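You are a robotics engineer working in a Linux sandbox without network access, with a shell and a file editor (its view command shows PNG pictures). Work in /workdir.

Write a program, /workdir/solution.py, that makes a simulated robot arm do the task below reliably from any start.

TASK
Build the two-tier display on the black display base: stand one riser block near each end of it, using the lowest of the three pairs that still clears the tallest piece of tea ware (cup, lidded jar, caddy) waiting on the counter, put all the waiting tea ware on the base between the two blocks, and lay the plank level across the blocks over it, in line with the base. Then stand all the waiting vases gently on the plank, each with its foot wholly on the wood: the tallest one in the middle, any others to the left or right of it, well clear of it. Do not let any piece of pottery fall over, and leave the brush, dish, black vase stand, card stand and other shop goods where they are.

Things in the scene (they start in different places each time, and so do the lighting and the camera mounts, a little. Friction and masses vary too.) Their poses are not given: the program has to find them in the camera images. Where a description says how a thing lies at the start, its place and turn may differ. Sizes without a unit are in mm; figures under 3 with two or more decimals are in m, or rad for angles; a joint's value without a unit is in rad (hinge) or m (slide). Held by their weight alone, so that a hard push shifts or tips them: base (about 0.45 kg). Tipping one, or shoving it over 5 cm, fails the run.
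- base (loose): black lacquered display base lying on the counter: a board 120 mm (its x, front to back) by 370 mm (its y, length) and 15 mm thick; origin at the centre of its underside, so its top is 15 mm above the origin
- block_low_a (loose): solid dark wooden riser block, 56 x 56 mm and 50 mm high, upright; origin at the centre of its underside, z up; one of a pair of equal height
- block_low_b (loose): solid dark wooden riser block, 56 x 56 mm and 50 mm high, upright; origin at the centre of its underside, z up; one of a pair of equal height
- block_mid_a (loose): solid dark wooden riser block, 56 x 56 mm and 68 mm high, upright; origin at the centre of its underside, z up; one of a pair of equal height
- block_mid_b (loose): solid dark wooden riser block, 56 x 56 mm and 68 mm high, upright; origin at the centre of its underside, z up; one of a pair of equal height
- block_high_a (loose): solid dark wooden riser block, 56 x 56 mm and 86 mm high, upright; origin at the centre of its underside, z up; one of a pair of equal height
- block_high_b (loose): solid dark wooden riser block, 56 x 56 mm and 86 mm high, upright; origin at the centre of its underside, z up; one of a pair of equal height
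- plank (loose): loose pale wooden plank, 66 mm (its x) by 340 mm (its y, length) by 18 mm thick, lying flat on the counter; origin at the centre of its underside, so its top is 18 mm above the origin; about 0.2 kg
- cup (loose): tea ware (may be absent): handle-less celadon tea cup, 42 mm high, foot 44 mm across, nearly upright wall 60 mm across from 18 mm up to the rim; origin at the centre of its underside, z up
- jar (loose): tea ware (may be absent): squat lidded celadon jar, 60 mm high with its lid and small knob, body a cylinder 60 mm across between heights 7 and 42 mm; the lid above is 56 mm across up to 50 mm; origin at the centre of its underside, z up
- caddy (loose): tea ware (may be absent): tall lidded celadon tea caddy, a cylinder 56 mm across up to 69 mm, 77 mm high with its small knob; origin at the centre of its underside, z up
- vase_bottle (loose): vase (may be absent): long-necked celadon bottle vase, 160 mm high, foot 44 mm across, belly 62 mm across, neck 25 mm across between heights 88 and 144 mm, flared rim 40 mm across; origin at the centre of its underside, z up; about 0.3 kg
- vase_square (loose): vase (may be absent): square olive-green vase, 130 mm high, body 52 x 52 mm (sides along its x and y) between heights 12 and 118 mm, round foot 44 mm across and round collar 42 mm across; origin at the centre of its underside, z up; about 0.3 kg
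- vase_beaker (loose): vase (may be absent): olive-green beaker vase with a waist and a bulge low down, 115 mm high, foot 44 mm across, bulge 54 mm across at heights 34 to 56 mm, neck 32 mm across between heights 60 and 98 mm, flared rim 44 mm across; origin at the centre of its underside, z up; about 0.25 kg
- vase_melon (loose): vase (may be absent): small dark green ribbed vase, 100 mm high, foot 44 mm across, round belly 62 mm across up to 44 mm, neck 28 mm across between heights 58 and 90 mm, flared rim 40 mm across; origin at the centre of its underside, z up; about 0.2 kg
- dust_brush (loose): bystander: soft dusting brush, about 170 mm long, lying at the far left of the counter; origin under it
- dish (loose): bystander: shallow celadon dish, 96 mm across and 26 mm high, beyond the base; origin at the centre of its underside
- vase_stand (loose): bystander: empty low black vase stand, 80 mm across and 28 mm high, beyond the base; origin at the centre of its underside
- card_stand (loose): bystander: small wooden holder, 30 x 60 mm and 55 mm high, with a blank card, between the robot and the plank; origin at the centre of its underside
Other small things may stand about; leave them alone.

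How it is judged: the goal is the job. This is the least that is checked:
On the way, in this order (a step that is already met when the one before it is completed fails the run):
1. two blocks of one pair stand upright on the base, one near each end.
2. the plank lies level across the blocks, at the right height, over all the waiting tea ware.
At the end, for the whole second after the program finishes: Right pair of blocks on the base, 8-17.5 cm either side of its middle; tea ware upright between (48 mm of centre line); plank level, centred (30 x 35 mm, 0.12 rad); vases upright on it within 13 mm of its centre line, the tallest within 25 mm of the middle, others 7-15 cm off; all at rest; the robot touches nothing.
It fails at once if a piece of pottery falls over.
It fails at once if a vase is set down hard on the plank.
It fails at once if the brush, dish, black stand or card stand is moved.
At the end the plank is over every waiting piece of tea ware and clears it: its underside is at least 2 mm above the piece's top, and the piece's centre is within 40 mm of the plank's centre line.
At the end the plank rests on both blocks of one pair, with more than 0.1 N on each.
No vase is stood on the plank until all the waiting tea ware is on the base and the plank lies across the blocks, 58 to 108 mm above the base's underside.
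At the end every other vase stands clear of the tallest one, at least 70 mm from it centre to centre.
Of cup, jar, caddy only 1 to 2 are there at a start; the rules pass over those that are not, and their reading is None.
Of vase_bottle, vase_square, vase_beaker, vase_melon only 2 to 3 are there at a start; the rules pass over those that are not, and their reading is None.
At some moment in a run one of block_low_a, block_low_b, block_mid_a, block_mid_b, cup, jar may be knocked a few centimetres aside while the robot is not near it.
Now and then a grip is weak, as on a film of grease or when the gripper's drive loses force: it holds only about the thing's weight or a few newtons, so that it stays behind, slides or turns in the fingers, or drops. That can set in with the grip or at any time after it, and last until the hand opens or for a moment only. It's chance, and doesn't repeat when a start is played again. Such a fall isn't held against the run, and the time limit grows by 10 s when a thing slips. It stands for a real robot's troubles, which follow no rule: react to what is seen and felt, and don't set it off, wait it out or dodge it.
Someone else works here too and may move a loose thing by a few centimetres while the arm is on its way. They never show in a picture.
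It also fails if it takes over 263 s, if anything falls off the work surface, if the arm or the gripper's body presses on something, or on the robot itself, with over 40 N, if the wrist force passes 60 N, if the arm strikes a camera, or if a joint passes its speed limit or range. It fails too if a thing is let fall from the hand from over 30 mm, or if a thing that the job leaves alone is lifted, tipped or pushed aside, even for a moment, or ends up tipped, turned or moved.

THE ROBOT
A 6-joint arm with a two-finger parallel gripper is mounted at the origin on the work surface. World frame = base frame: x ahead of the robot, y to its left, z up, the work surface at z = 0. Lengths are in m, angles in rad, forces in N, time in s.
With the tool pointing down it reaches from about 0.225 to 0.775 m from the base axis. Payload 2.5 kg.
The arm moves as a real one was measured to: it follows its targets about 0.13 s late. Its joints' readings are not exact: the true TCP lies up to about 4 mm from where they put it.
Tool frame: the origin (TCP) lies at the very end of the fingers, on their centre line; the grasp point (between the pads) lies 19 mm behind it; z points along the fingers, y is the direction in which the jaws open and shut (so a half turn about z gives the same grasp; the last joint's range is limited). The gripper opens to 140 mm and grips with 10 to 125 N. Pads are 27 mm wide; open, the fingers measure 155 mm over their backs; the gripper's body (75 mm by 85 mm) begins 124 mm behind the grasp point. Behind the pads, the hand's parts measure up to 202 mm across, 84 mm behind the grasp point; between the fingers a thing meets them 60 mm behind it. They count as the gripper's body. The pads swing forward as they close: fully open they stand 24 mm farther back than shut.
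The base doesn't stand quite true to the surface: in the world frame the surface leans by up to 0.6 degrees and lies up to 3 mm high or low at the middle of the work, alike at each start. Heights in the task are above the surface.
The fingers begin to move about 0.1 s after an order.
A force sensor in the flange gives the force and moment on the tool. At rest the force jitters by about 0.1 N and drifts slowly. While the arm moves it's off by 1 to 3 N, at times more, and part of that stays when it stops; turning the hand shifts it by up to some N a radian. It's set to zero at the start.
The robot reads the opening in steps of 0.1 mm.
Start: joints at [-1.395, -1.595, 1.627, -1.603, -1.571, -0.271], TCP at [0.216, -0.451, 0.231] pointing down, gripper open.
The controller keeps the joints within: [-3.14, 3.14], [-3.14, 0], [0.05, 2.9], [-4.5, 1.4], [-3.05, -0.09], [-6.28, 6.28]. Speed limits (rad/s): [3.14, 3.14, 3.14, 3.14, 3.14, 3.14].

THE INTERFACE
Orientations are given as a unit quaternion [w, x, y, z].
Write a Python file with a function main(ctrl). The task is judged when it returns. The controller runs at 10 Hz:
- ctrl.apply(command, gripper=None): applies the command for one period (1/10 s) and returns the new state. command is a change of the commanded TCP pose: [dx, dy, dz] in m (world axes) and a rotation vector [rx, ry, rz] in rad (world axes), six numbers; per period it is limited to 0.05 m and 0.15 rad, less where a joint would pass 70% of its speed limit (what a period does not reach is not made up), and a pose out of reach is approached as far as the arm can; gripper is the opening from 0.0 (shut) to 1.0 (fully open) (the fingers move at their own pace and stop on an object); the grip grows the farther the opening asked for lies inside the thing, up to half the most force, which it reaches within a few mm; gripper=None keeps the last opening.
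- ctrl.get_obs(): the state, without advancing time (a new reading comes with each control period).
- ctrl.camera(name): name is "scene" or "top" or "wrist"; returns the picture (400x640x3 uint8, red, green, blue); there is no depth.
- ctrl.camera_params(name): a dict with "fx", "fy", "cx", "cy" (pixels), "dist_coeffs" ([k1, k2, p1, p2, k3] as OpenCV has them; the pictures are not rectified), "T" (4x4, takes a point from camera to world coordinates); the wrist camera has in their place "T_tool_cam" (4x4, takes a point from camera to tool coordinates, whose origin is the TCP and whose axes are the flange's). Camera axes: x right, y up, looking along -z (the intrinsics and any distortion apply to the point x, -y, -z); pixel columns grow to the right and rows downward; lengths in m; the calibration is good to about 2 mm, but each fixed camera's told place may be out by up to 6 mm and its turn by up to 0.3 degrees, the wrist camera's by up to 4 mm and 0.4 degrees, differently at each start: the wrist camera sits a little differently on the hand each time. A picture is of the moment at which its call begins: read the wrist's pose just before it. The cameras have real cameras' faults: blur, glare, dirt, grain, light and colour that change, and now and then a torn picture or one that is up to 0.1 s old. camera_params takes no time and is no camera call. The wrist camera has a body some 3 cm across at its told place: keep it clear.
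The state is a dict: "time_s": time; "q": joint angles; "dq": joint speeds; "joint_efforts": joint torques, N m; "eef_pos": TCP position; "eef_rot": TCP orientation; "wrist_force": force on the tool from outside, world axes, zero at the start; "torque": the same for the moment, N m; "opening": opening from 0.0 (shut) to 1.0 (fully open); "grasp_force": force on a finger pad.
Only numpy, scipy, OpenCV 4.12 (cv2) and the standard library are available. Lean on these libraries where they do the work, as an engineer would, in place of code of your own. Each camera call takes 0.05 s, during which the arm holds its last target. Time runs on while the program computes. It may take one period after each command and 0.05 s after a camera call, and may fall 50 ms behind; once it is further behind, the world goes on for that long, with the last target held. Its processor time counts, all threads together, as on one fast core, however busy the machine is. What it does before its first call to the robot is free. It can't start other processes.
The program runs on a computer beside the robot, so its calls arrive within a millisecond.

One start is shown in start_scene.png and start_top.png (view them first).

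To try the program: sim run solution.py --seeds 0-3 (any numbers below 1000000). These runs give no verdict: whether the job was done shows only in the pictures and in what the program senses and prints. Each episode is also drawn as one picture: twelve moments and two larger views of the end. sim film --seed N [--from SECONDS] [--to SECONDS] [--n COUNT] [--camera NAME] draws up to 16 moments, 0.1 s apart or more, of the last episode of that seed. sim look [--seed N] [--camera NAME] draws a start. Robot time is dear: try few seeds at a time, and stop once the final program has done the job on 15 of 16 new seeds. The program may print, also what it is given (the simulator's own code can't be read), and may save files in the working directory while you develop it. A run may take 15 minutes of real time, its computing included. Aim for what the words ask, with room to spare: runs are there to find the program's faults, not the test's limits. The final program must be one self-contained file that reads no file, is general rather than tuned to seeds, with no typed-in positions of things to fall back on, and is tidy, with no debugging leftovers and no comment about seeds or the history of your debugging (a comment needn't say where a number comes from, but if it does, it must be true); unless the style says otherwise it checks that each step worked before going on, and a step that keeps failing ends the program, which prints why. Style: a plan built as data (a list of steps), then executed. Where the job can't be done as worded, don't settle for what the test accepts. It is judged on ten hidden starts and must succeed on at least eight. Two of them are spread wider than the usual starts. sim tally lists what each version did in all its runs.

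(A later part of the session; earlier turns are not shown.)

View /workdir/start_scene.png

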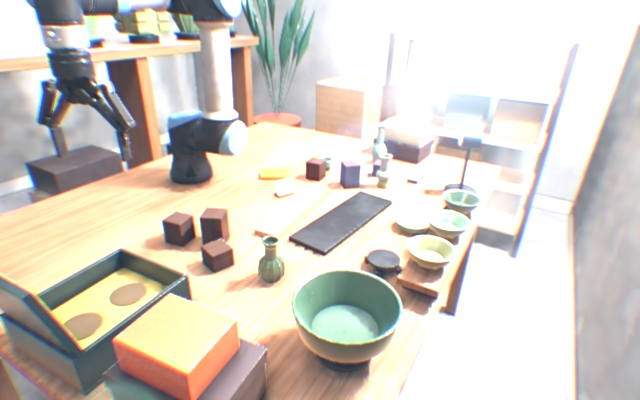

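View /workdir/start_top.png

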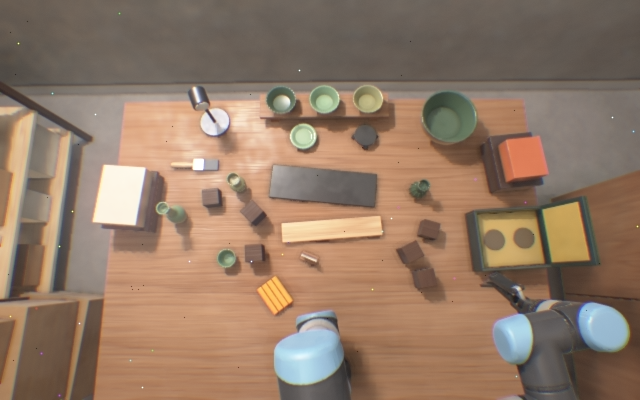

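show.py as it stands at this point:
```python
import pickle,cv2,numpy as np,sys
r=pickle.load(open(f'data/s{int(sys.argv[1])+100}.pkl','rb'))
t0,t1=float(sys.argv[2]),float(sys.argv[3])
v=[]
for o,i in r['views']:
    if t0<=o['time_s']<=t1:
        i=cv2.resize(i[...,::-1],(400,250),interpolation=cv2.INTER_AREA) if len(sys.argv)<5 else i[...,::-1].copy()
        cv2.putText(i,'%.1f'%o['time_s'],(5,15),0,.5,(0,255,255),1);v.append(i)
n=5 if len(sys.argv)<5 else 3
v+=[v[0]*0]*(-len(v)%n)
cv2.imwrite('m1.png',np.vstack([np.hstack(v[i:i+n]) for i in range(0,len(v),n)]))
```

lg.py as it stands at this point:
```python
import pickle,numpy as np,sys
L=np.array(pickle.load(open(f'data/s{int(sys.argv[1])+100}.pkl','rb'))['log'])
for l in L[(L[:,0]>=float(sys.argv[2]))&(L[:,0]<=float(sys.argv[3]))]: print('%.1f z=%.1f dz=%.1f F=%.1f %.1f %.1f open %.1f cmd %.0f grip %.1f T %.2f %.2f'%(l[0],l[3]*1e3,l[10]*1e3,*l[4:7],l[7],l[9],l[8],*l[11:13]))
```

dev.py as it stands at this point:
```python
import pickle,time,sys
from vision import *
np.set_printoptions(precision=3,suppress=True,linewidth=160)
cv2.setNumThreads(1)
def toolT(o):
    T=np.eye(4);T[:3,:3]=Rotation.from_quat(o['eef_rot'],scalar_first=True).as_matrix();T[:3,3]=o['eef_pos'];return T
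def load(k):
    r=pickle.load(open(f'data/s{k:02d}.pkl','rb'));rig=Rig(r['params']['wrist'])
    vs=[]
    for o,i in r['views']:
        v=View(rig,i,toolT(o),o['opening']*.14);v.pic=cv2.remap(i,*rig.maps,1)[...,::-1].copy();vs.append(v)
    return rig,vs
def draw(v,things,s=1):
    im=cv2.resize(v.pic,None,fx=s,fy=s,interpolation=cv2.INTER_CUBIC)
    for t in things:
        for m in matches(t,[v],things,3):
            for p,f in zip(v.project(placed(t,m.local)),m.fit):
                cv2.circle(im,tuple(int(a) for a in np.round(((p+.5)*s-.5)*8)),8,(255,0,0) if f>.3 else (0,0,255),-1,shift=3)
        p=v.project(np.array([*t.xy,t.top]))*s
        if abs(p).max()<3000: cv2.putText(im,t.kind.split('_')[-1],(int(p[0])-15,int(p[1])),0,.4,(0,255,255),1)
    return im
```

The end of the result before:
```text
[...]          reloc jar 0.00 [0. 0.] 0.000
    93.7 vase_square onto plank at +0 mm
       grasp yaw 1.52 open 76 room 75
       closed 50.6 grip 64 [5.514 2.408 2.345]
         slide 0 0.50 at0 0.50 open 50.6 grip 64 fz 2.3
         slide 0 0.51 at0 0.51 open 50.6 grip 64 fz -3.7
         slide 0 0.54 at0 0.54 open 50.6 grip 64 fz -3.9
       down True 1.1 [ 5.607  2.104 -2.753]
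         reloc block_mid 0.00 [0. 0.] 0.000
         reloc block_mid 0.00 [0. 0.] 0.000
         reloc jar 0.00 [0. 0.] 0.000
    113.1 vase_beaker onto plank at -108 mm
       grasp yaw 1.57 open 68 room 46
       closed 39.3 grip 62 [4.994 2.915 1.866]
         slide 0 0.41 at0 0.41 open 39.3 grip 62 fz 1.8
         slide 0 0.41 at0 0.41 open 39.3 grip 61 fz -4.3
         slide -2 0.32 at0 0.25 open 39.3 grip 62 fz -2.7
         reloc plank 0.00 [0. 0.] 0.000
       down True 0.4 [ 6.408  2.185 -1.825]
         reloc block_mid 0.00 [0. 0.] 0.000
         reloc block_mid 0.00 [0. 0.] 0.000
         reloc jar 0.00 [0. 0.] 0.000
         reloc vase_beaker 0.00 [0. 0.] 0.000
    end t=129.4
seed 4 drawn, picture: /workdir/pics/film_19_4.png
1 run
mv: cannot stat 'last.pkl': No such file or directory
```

```bash
cd /workdir; python3 show.py 7 125 170; python3 lg.py 7 138 145; sim film --seed 7 --from 136 --to 145 --n 12; python3 lg.py 4 81 85
```

View /workdir/m1.png

View /workdir/pics/film_16_7.png

```text
138.0 z=181.0 dz=0.0 F=-0.6 -1.6 -1.4 open 39.3 cmd 24 grip 61.5 T -0.02 -0.01
138.1 z=181.0 dz=0.0 F=-1.9 0.2 -2.7 open 39.3 cmd 24 grip 61.5 T 0.00 0.00
138.2 z=181.0 dz=0.0 F=-2.0 -1.8 -2.9 open 39.3 cmd 24 grip 61.5 T -0.00 -0.03
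138.3 z=181.0 dz=0.0 F=0.3 -2.2 -3.0 open 39.3 cmd 24 grip 61.4 T 0.03 -0.02
138.4 z=181.0 dz=0.0 F=0.7 -1.4 -3.5 open 39.3 cmd 24 grip 61.4 T 0.08 -0.02
138.5 z=181.0 dz=0.0 F=0.3 -2.5 -2.5 open 39.3 cmd 24 grip 61.4 T 0.08 -0.03
138.6 z=181.0 dz=0.0 F=-0.4 -1.1 -2.5 open 39.3 cmd 24 grip 61.4 T 0.08 -0.01
138.7 z=181.0 dz=0.0 F=0.3 -0.9 -2.0 open 39.3 cmd 24 grip 61.4 T 0.08 -0.01
138.8 z=180.9 dz=0.0 F=0.7 -1.0 -3.0 open 39.3 cmd 24 grip 61.4 T 0.09 -0.04
138.9 z=181.0 dz=0.0 F=0.8 -1.6 -2.7 open 39.3 cmd 24 grip 61.4 T 0.03 -0.03
139.0 z=180.9 dz=0.0 F=0.4 -1.2 -2.2 open 39.3 cmd 24 grip 61.5 T -0.01 -0.02
139.1 z=181.0 dz=0.0 F=0.5 -1.6 -1.9 open 39.3 cmd 24 grip 61.5 T -0.04 -0.04
139.2 z=181.0 dz=-0.0 F=0.4 -1.5 -1.5 open 39.3 cmd 24 grip 61.5 T -0.01 -0.00
139.3 z=180.9 dz=0.0 F=-0.5 -1.3 -1.9 open 39.3 cmd 24 grip 61.5 T -0.01 -0.02
139.4 z=180.9 dz=0.0 F=0.1 -0.7 -1.7 open 39.3 cmd 24 grip 61.5 T -0.01 -0.01
139.6 z=181.0 dz=0.0 F=0.3 -0.7 -1.7 open 39.3 cmd 24 grip 61.5 T -0.00 -0.03
139.7 z=181.0 dz=0.0 F=0.1 -0.6 -1.7 open 39.3 cmd 24 grip 61.5 T -0.01 -0.00
139.8 z=180.7 dz=-2.5 F=0.0 -0.6 -1.3 open 39.3 cmd 24 grip 61.5 T -0.00 -0.03
139.8 z=179.0 dz=-2.5 F=-0.6 -1.0 -2.5 open 39.3 cmd 24 grip 61.5 T -0.00 -0.01
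139.9 z=176.6 dz=-2.5 F=-0.7 -1.2 -1.2 open 39.3 cmd 24 grip 61.5 T -0.03 0.00
140.1 z=174.1 dz=-2.5 F=0.4 -1.2 -1.4 open 39.3 cmd 24 grip 61.5 T -0.01 -0.02
140.2 z=171.7 dz=-2.5 F=0.7 -1.0 -1.3 open 39.3 cmd 24 grip 61.5 T -0.02 -0.04
140.2 z=169.4 dz=-0.5 F=0.8 -0.6 -2.2 open 39.3 cmd 24 grip 61.5 T -0.01 -0.02
140.3 z=168.3 dz=0.0 F=1.1 -0.9 -1.2 open 39.3 cmd 24 grip 61.5 T -0.02 -0.04
140.4 z=168.0 dz=0.0 F=0.6 -0.9 -1.2 open 39.3 cmd 24 grip 61.5 T -0.02 -0.02
140.6 z=167.9 dz=-0.7 F=0.7 -1.5 -1.2 open 39.3 cmd 24 grip 61.5 T -0.01 -0.02
140.7 z=167.5 dz=-0.7 F=0.4 -0.7 -1.2 open 39.3 cmd 24 grip 61.5 T -0.00 -0.02
140.8 z=166.8 dz=-0.7 F=-0.4 -0.8 -1.8 open 39.3 cmd 24 grip 61.5 T -0.00 -0.01
140.8 z=166.0 dz=-0.7 F=-0.0 -0.8 -1.5 open 39.3 cmd 24 grip 61.5 T 0.00 -0.01
140.9 z=165.3 dz=-0.7 F=0.5 -0.8 -1.7 open 39.3 cmd 24 grip 61.5 T -0.01 -0.02
141.1 z=164.6 dz=-0.7 F=0.5 -0.9 -1.6 open 39.3 cmd 24 grip 61.5 T -0.02 -0.02
141.2 z=164.0 dz=-0.7 F=0.6 -0.3 -2.3 open 39.3 cmd 24 grip 61.5 T 0.01 -0.01
141.2 z=163.4 dz=-0.7 F=-0.2 -0.8 2.5 open 39.3 cmd 24 grip 61.8 T -0.13 0.12
141.3 z=163.4 dz=1.0 F=-0.9 -1.0 4.3 open 39.3 cmd 24 grip 62.0 T -0.09 0.39
141.4 z=163.5 dz=0.0 F=-1.0 -0.6 0.7 open 39.3 cmd 24 grip 61.6 T -0.06 0.12
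141.6 z=163.5 dz=0.0 F=-0.3 -0.8 -0.1 open 39.3 cmd 43 grip 61.6 T -0.03 0.01
141.7 z=163.6 dz=0.0 F=-0.2 -0.4 0.4 open 43.3 cmd 47 grip 0.0 T -0.01 -0.01
141.8 z=163.6 dz=0.0 F=0.1 -0.6 0.4 open 47.3 cmd 51 grip 0.2 T -0.02 -0.11
141.8 z=163.6 dz=0.0 F=-0.3 -0.5 0.6 open 51.3 cmd 55 grip 0.0 T 0.01 -0.00
141.9 z=163.6 dz=0.0 F=0.5 -0.7 0.5 open 55.3 cmd 59 grip 0.2 T -0.02 -0.11
142.1 z=163.7 dz=0.0 F=0.3 -0.6 -0.1 open 59.3 cmd 59 grip 0.2 T -0.03 -0.09
142.2 z=163.6 dz=0.0 F=0.2 -0.9 0.2 open 59.3 cmd 59 grip 0.2 T -0.03 -0.08
142.2 z=163.8 dz=2.1 F=0.5 -0.7 -0.3 open 59.3 cmd 59 grip 0.1 T -0.01 -0.07
142.3 z=165.8 dz=6.1 F=-0.5 -0.7 -0.9 open 59.3 cmd 59 grip 0.1 T 0.01 -0.02
142.4 z=170.9 dz=9.3 F=-0.2 -1.3 0.1 open 59.3 cmd 59 grip 0.1 T 0.00 -0.07
142.6 z=179.1 dz=11.4 F=0.5 -0.2 -1.0 open 59.3 cmd 59 grip 0.1 T 0.02 -0.04
142.7 z=189.7 dz=12.1 F=-0.6 -2.3 -1.3 open 59.3 cmd 59 grip 0.1 T -0.00 -0.02
142.8 z=201.3 dz=11.4 F=-0.4 -0.9 -0.6 open 59.3 cmd 59 grip 0.1 T 0.00 -0.06
142.8 z=212.6 dz=9.3 F=0.8 -1.9 -0.9 open 59.3 cmd 59 grip 0.1 T -0.02 -0.05
142.9 z=222.2 dz=6.1 F=-0.8 -1.2 -0.5 open 59.3 cmd 59 grip 0.0 T -0.03 0.02
143.1 z=229.0 dz=2.1 F=-0.4 -0.6 0.4 open 59.3 cmd 59 grip 0.0 T 0.00 -0.00
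143.2 z=232.7 dz=3.7 F=-0.6 -0.9 -0.7 open 59.3 cmd 59 grip 0.0 T -0.01 0.02
143.2 z=236.7 dz=7.5 F=-0.1 -1.1 -0.3 open 59.3 cmd 59 grip 0.0 T 0.00 -0.01
143.3 z=242.5 dz=3.7 F=0.1 -0.0 -0.3 open 59.3 cmd 59 grip 0.0 T -0.00 -0.01
143.4 z=246.9 dz=1.3 F=0.4 -1.1 -1.2 open 59.3 cmd 140 grip 0.0 T -0.05 0.01
143.6 z=249.3 dz=3.5 F=0.6 -3.0 0.2 open 81.7 cmd 140 grip 0.0 T -0.15 0.01
143.7 z=252.4 dz=4.8 F=0.1 -2.6 0.6 open 106.7 cmd 140 grip 0.0 T -0.12 0.02
143.8 z=256.7 dz=4.8 F=-0.2 -2.6 0.1 open 131.7 cmd 140 grip 0.0 T -0.04 0.03
143.8 z=261.4 dz=3.5 F=0.5 -1.9 -0.4 open 140.0 cmd 140 grip 0.0 T -0.00 0.00
143.9 z=265.0 dz=1.3 F=0.9 0.5 -0.4 open 140.0 cmd 140 grip 0.0 T 0.12 0.01
144.1 z=266.8 dz=0.0 F=0.0 -0.5 -0.6 open 140.0 cmd 140 grip 0.0 T 0.08 0.01
144.2 z=267.4 dz=0.0 F=0.2 -1.2 -1.1 open 140.0 cmd 140 grip 0.0 T 0.01 0.01
144.2 z=267.5 dz=0.0 F=-0.1 -1.1 -0.7 open 140.0 cmd 140 grip 0.0 T -0.01 -0.00
144.6 z=267.4 dz=-0.3 F=0.5 -1.5 -0.2 open 140.0 cmd 140 grip 0.0 T -0.09 -0.01
144.7 z=267.1 dz=-0.9 F=-0.2 -1.8 -1.4 open 140.0 cmd 140 grip 0.0 T -0.18 -0.03
144.8 z=266.2 dz=-1.5 F=0.5 -1.2 1.1 open 140.0 cmd 140 grip 0.0 T -0.19 -0.04
144.9 z=265.0 dz=-1.9 F=2.0 -3.0 -0.8 open 140.0 cmd 140 grip 0.0 T -0.15 -0.02
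145.0 z=263.2 dz=-2.3 F=-0.1 -1.9 0.8 open 140.0 cmd 140 grip 0.0 T -0.12 -0.02
picture: /workdir/pics/part_0_7.png
81.0 z=72.0 dz=-3.5 F=0.3 1.6 -0.6 open 89.9 cmd 90 grip 0.0 T 0.05 0.03
81.1 z=66.4 dz=0.0 F=-0.0 1.6 0.2 open 89.9 cmd 90 grip 0.0 T 0.07 0.01
81.2 z=64.8 dz=0.0 F=1.2 1.2 -0.1 open 89.9 cmd 90 grip 0.0 T 0.05 -0.03
81.3 z=64.4 dz=0.0 F=0.8 1.1 0.1 open 89.9 cmd 90 grip 0.0 T 0.05 -0.03
81.5 z=63.9 dz=-3.8 F=1.0 1.3 0.6 open 89.9 cmd 90 grip 0.0 T 0.05 -0.01
81.5 z=60.4 dz=-10.0 F=1.7 2.3 2.0 open 89.9 cmd 90 grip 0.0 T 0.08 -0.02
81.7 z=52.4 dz=-12.4 F=0.5 0.4 1.0 open 89.9 cmd 90 grip 0.0 T 0.06 -0.03
81.8 z=41.5 dz=-10.0 F=0.5 1.1 0.6 open 89.9 cmd 90 grip 0.0 T 0.05 0.01
81.8 z=31.7 dz=-3.8 F=0.4 0.4 -1.4 open 89.9 cmd 90 grip 0.0 T 0.05 -0.01
82.0 z=26.5 dz=0.0 F=0.6 1.7 0.3 open 89.9 cmd 90 grip 0.0 T 0.06 -0.02
82.0 z=24.8 dz=0.0 F=-0.0 1.3 0.1 open 89.9 cmd 90 grip 0.0 T 0.06 -0.01
82.2 z=24.4 dz=0.0 F=0.2 1.5 0.3 open 89.9 cmd 90 grip 0.0 T 0.06 -0.02
82.2 z=24.1 dz=-2.5 F=0.0 1.3 0.7 open 89.9 cmd 90 grip 0.0 T 0.05 -0.00
82.3 z=22.3 dz=-2.5 F=0.3 1.4 0.9 open 89.9 cmd 90 grip 0.0 T 0.06 0.01
82.5 z=20.0 dz=-2.5 F=1.2 1.5 0.5 open 89.9 cmd 90 grip 0.0 T 0.06 -0.03
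82.5 z=17.5 dz=-2.5 F=0.8 0.9 -0.2 open 89.9 cmd 90 grip 0.0 T 0.04 -0.01
82.7 z=15.1 dz=-2.5 F=0.8 1.7 -0.1 open 89.9 cmd 90 grip 0.0 T 0.07 -0.01
82.8 z=12.5 dz=-2.5 F=0.9 1.2 -0.2 open 89.9 cmd 90 grip 0.0 T 0.06 -0.02
82.8 z=10.1 dz=-2.5 F=-0.4 1.4 0.1 open 89.9 cmd 90 grip 0.0 T 0.04 0.00
83.0 z=7.5 dz=-2.5 F=0.0 1.9 0.1 open 89.9 cmd 90 grip 0.0 T 0.07 -0.01
83.0 z=5.0 dz=-2.5 F=0.5 2.3 0.3 open 89.9 cmd 90 grip 0.0 T 0.04 -0.02
83.2 z=2.5 dz=-2.5 F=0.0 1.5 0.3 open 89.9 cmd 90 grip 0.0 T 0.05 -0.01
83.2 z=0.0 dz=-2.5 F=0.6 1.1 0.1 open 89.9 cmd 90 grip 0.0 T 0.05 -0.02
83.3 z=-2.2 dz=-0.5 F=0.5 1.3 0.0 open 89.9 cmd 90 grip 0.0 T 0.05 -0.02
83.5 z=-3.3 dz=0.0 F=0.4 1.7 -0.1 open 89.9 cmd 90 grip 0.0 T 0.06 -0.02
83.5 z=-3.6 dz=0.0 F=1.0 1.8 0.5 open 89.9 cmd 90 grip 0.0 T 0.07 -0.02
83.7 z=-3.6 dz=0.0 F=0.6 1.8 0.7 open 89.9 cmd 83 grip 0.0 T 0.08 -0.02
83.8 z=-3.6 dz=0.0 F=0.7 1.8 0.5 open 82.6 cmd 75 grip 0.0 T 0.06 -0.02
83.8 z=-3.5 dz=0.0 F=1.1 1.7 0.8 open 75.4 cmd 68 grip 0.4 T 0.10 -0.30
84.0 z=-2.7 dz=0.0 F=5.6 3.0 6.4 open 68.1 cmd 61 grip 3.2 T 0.54 -2.15
84.0 z=-2.0 dz=0.0 F=1.3 4.4 22.0 open 63.4 cmd 53 grip 63.4 T 0.98 -0.41
84.2 z=-2.0 dz=0.0 F=1.6 4.3 21.8 open 63.4 cmd 46 grip 63.3 T 0.99 -0.45
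84.2 z=-2.0 dz=0.0 F=1.4 4.4 21.6 open 63.4 cmd 46 grip 63.3 T 0.98 -0.46
84.3 z=-2.0 dz=0.0 F=1.4 4.4 21.8 open 63.4 cmd 46 grip 63.3 T 0.98 -0.46
84.5 z=-2.0 dz=-0.9 F=0.3 4.6 25.1 open 63.4 cmd 46 grip 64.2 T 1.11 -0.42
84.5 z=-2.2 dz=-0.9 F=-0.9 5.6 34.2 open 63.4 cmd 46 grip 66.6 T 1.44 -0.40
84.7 z=-2.2 dz=0.0 F=0.7 6.1 40.6 open 63.4 cmd 46 grip 67.1 T 1.52 -0.58
84.8 z=-2.2 dz=0.0 F=1.6 6.0 41.6 open 63.4 cmd 46 grip 66.8 T 1.54 -0.72
84.8 z=-2.3 dz=0.0 F=2.1 6.2 41.8 open 63.4 cmd 46 grip 66.7 T 1.54 -0.75
85.0 z=-2.2 dz=0.0 F=2.1 6.0 42.1 open 63.4 cmd 46 grip 66.7 T 1.53 -0.73
```

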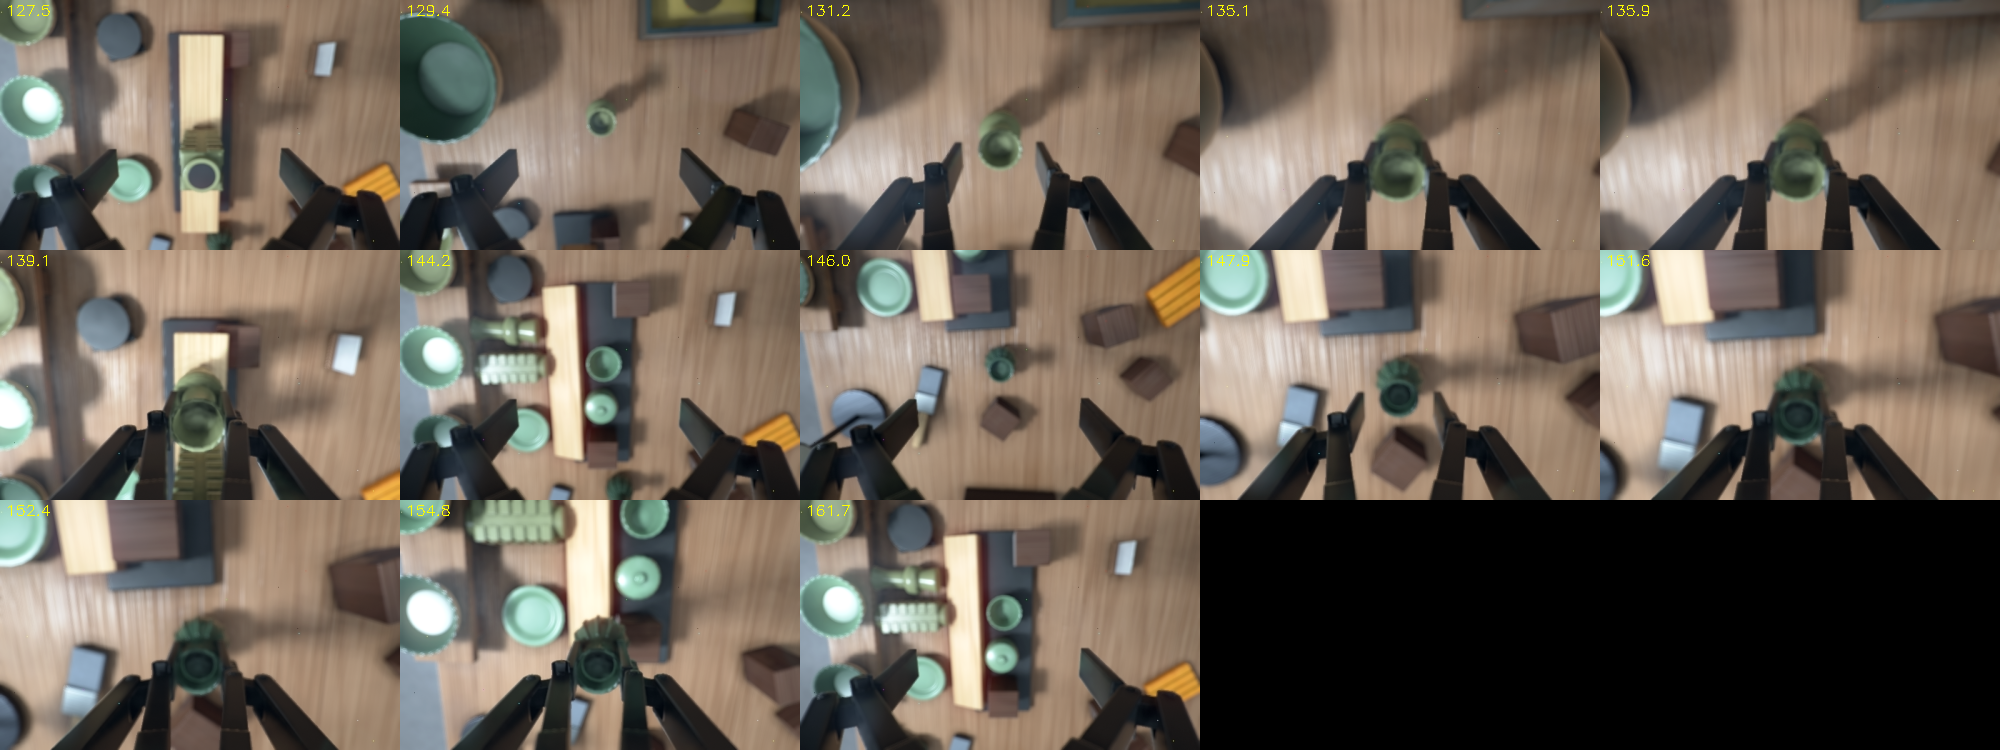

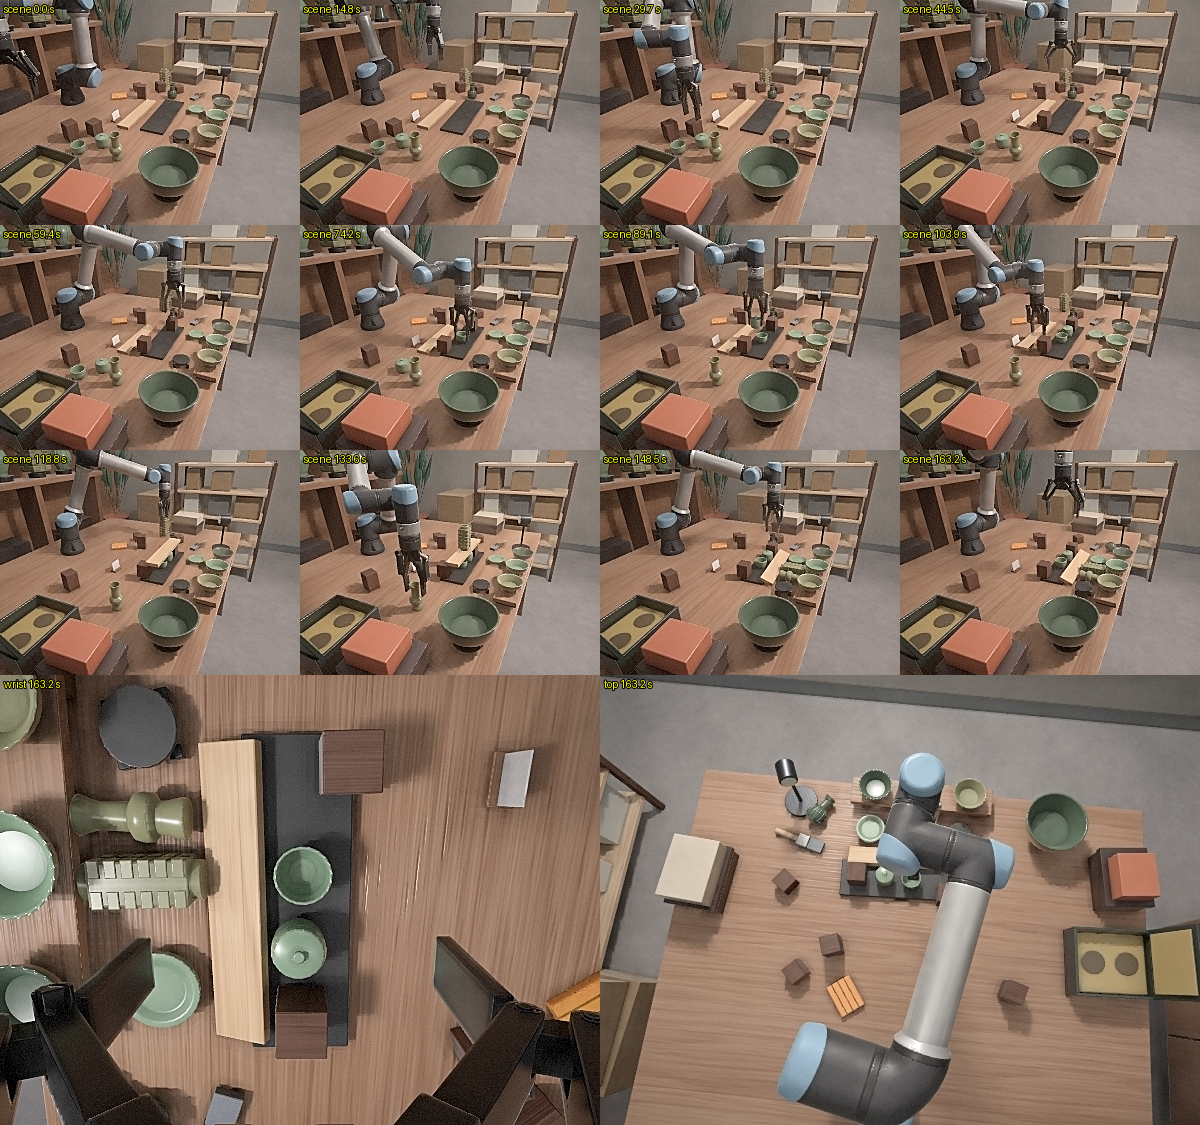

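```bash
cd /workdir; python3 lg.py 4 33 40 | awk 'NR%3==0'; cat > t5.py <<'E'
from dev import *
truth={1:[(.366,.237,'cup')],2:[(.466,.371,'cup')],3:[(.378,-.261,'cup'),(.365,.434,'caddy')],4:[(.412,-.424,'jar')],5:[(.365,.429,'jar'),(.559,.4,'caddy')],6:[(.52,.27,'cup')],7:[(.482,-.312,'jar'),(.415,-.393,'cup')],8:[(.357,-.426,'cup')],9:[(.515,.416,'cup')],10:[(.296,-.317,'jar'),(.421,.237,'cup')],0:[(.312,-.361,'jar')]}
out=[];crops=[]
for k in list(truth)+[101,104,107]:
    rig,vs=load(k);e,th=pickle.load(open(f'data/r{k%100}.res','rb'));rig.adjust(e);[v.aim() for v in vs]
    for x,y,kind in truth[k%100]:
        use=vs if k<100 else [min(vs[13:15 if k==107 else 14],key=lambda v:np.linalg.norm(v.tool[:2,3]-[x,y]))]
        t=best_near('jar',np.array([x,y]),0,use,[],.02)
        prof=np.array([typical(colours_at(ring(t,r*MM,.046),use))[0] for r in (2,8,12,16,20,23,26)])
        c=colours_at(ring(t,.018,.046),use)[...,0]; c=c[np.isfinite(c).all(1)]
        def es(r,z):
            f=[]
            for v in use:
                p=ring(t,r,z);px=v.project(p);n=v.project(ring(t,r+MM,z))-px;n/=np.linalg.norm(n,axis=1,keepdims=True)
                f+=list(find_edges(v.edges,px,n,2)[2][v.shows(px)])
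            return np.mean(f)
        out.append((kind,k,prof,np.median(np.ptp(np.percentile(c,[15,85],axis=1),axis=0)),np.array([es(r*MM,.042) for r in (16,19,22,24,26)]),np.array([es(r*MM,.055) for r in (5,7,9)])))
        if k>100: crops.append(cv2.resize(cv2.getRectSubPix(use[0].pic,(120,120),tuple(map(float,use[0].project(np.array([*t.xy,.045]))))),None,fx=3,fy=3))
for o in sorted(out,key=lambda o:o[:2]):print(o[0],o[1],o[2].round(2),'%.2f'%o[3],o[4].round(2),o[5].round(2))
cv2.imwrite('m1.png',np.hstack(crops))
E
python3 t5.py
```

View /workdir/m1.png

```text
33.3 z=97.0 dz=3.3 F=0.2 0.8 -0.7 open 54.5 cmd 36 grip 63.2 T 0.06 -0.01
33.6 z=103.8 dz=-0.0 F=-0.9 0.2 -2.3 open 54.5 cmd 36 grip 63.2 T -0.05 0.07
33.9 z=103.8 dz=-0.0 F=0.5 1.4 -1.6 open 54.5 cmd 36 grip 63.2 T 0.01 0.06
34.2 z=103.9 dz=-0.0 F=-0.4 0.5 -3.2 open 54.5 cmd 36 grip 63.2 T 0.03 0.01
34.5 z=103.8 dz=-0.0 F=-0.1 -1.0 -1.4 open 54.5 cmd 36 grip 63.2 T 0.06 -0.02
34.8 z=103.7 dz=-0.0 F=0.3 3.7 -2.2 open 54.5 cmd 36 grip 63.2 T 0.10 -0.09
35.1 z=103.5 dz=-0.0 F=0.2 1.1 -1.3 open 54.5 cmd 36 grip 63.2 T 0.11 -0.08
35.4 z=103.4 dz=0.0 F=-0.1 0.9 -1.5 open 55.4 cmd 36 grip 26.1 T 0.04 -0.01
35.7 z=101.3 dz=-6.2 F=0.2 1.6 -0.8 open 55.5 cmd 36 grip 21.0 T 0.07 -0.00
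36.0 z=78.8 dz=-9.0 F=1.1 1.9 -1.4 open 55.5 cmd 36 grip 21.0 T 0.08 -0.01
36.3 z=59.7 dz=0.0 F=0.2 1.8 -1.5 open 55.5 cmd 36 grip 21.0 T 0.07 0.00
36.6 z=58.3 dz=-2.5 F=0.6 1.2 -0.5 open 55.5 cmd 36 grip 21.0 T 0.06 -0.01
36.9 z=51.7 dz=-2.5 F=0.9 1.4 -1.8 open 55.5 cmd 36 grip 21.0 T 0.05 -0.04
37.2 z=45.9 dz=0.0 F=-0.1 1.5 -2.3 open 55.5 cmd 36 grip 21.0 T 0.05 -0.02
37.5 z=45.0 dz=-0.7 F=0.3 1.7 -1.6 open 55.5 cmd 36 grip 21.0 T 0.07 -0.01
37.8 z=42.9 dz=-0.7 F=0.3 1.4 -2.0 open 55.5 cmd 36 grip 21.0 T 0.05 -0.04
38.1 z=42.3 dz=0.0 F=-0.0 0.9 -1.6 open 55.5 cmd 36 grip 20.8 T 0.04 -0.01
38.4 z=42.7 dz=0.0 F=0.1 0.5 0.4 open 65.0 cmd 70 grip 0.0 T 0.03 -0.01
38.7 z=42.6 dz=0.0 F=0.5 0.9 0.2 open 74.4 cmd 74 grip 0.0 T 0.02 -0.02
39.0 z=49.9 dz=9.1 F=-0.1 1.5 -0.7 open 74.4 cmd 74 grip 0.0 T 0.06 -0.04
39.3 z=78.5 dz=9.1 F=0.3 1.5 -0.2 open 74.4 cmd 74 grip 0.0 T 0.06 -0.02
39.6 z=98.3 dz=4.2 F=1.5 1.8 -0.9 open 74.4 cmd 74 grip 0.0 T 0.05 -0.03
39.9 z=114.6 dz=4.5 F=-0.2 2.2 -0.5 open 74.4 cmd 140 grip 0.0 T 0.04 -0.01
caddy 3 [0.27 0.2  0.24 0.25 0.22 0.17 0.04] 0.10 [0.01 0.04 0.1  0.22 0.26] [0.25 0.16 0.14]
caddy 5 [0.28 0.23 0.27 0.23 0.19 0.17 0.18] 0.49 [0.1  0.15 0.13 0.07 0.11] [0.12 0.08 0.05]
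cup 1 [-0.13 -0.13 -0.09 -0.11 -0.08 -0.07 -0.11] 0.59 [0.06 0.07 0.09 0.11 0.21] [0.13 0.19 0.16]
cup 2 [-0.   -0.13 -0.16 -0.22 -0.21 -0.2  -0.09] 0.46 [0.07 0.06 0.06 0.08 0.15] [0.09 0.08 0.08]
cup 3 [-0.3  -0.34 -0.37 -0.41 -0.4  -0.32 -0.15] 0.62 [0.09 0.11 0.1  0.13 0.25] [0.06 0.09 0.08]
cup 6 [-0.14 -0.14 -0.16 -0.16 -0.13 -0.07 -0.11] 0.45 [0.09 0.08 0.08 0.05 0.15] [0.09 0.11 0.13]
cup 7 [-0.16 -0.16 -0.18 -0.22 -0.23 -0.31 -0.16] 0.56 [0.1  0.07 0.12 0.1  0.2 ] [0.07 0.07 0.06]
cup 8 [ 0.13  0.08 -0.03 -0.12 -0.21 -0.19 -0.09] 0.65 [0.2  0.08 0.07 0.05 0.27] [0.08 0.04 0.06]
cup 9 [-0.31 -0.3  -0.29 -0.24 -0.2  -0.14 -0.13] 0.35 [0.03 0.08 0.16 0.12 0.16] [0.07 0.09 0.07]
cup 10 [-0.1  -0.05 -0.08 -0.08 -0.08 -0.11 -0.1 ] 0.55 [0.11 0.13 0.12 0.09 0.22] [0.06 0.04 0.03]
cup 101 [ 0.03 -0.11 -0.26 -0.31 -0.33 -0.32 -0.17] 0.62 [0.14 0.14 0.06 0.02 0.15] [0.2  0.05 0.03]
cup 107 [-0.22 -0.23 -0.24 -0.29 -0.34 -0.26 -0.09] 0.56 [0.03 0.07 0.12 0.1  0.03] [0.01 0.01 0.01]
jar 0 [0.13 0.15 0.18 0.17 0.17 0.15 0.11] 0.05 [0.01 0.01 0.   0.05 0.22] [0.16 0.06 0.1 ]
jar 4 [0.08 0.08 0.17 0.23 0.22 0.16 0.04] 0.22 [0.08 0.02 0.03 0.11 0.31] [0.2  0.15 0.29]
jar 5 [0.23 0.17 0.29 0.33 0.29 0.23 0.09] 0.26 [0.04 0.01 0.03 0.09 0.29] [0.18 0.11 0.31]
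jar 7 [0.13 0.11 0.18 0.2  0.2  0.17 0.09] 0.20 [0.05 0.04 0.01 0.03 0.16] [0.23 0.09 0.21]
jar 10 [0.03 0.04 0.1  0.11 0.1  0.08 0.  ] 0.20 [0.04 0.02 0.01 0.09 0.36] [0.1  0.08 0.19]
jar 104 [0.13 0.12 0.19 0.2  0.18 0.16 0.1 ] 0.23 [0.   0.01 0.   0.02 0.22] [0.29 0.08 0.32]
jar 107 [0.23 0.19 0.25 0.26 0.25 0.22 0.14] 0.17 [0.05 0.06 0.   0.   0.  ] [0.31 0.13 0.15]
```

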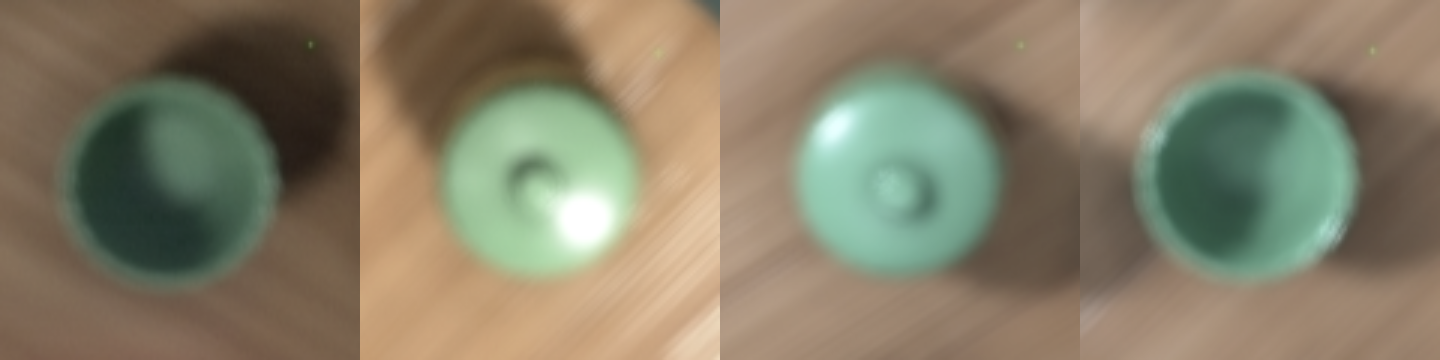

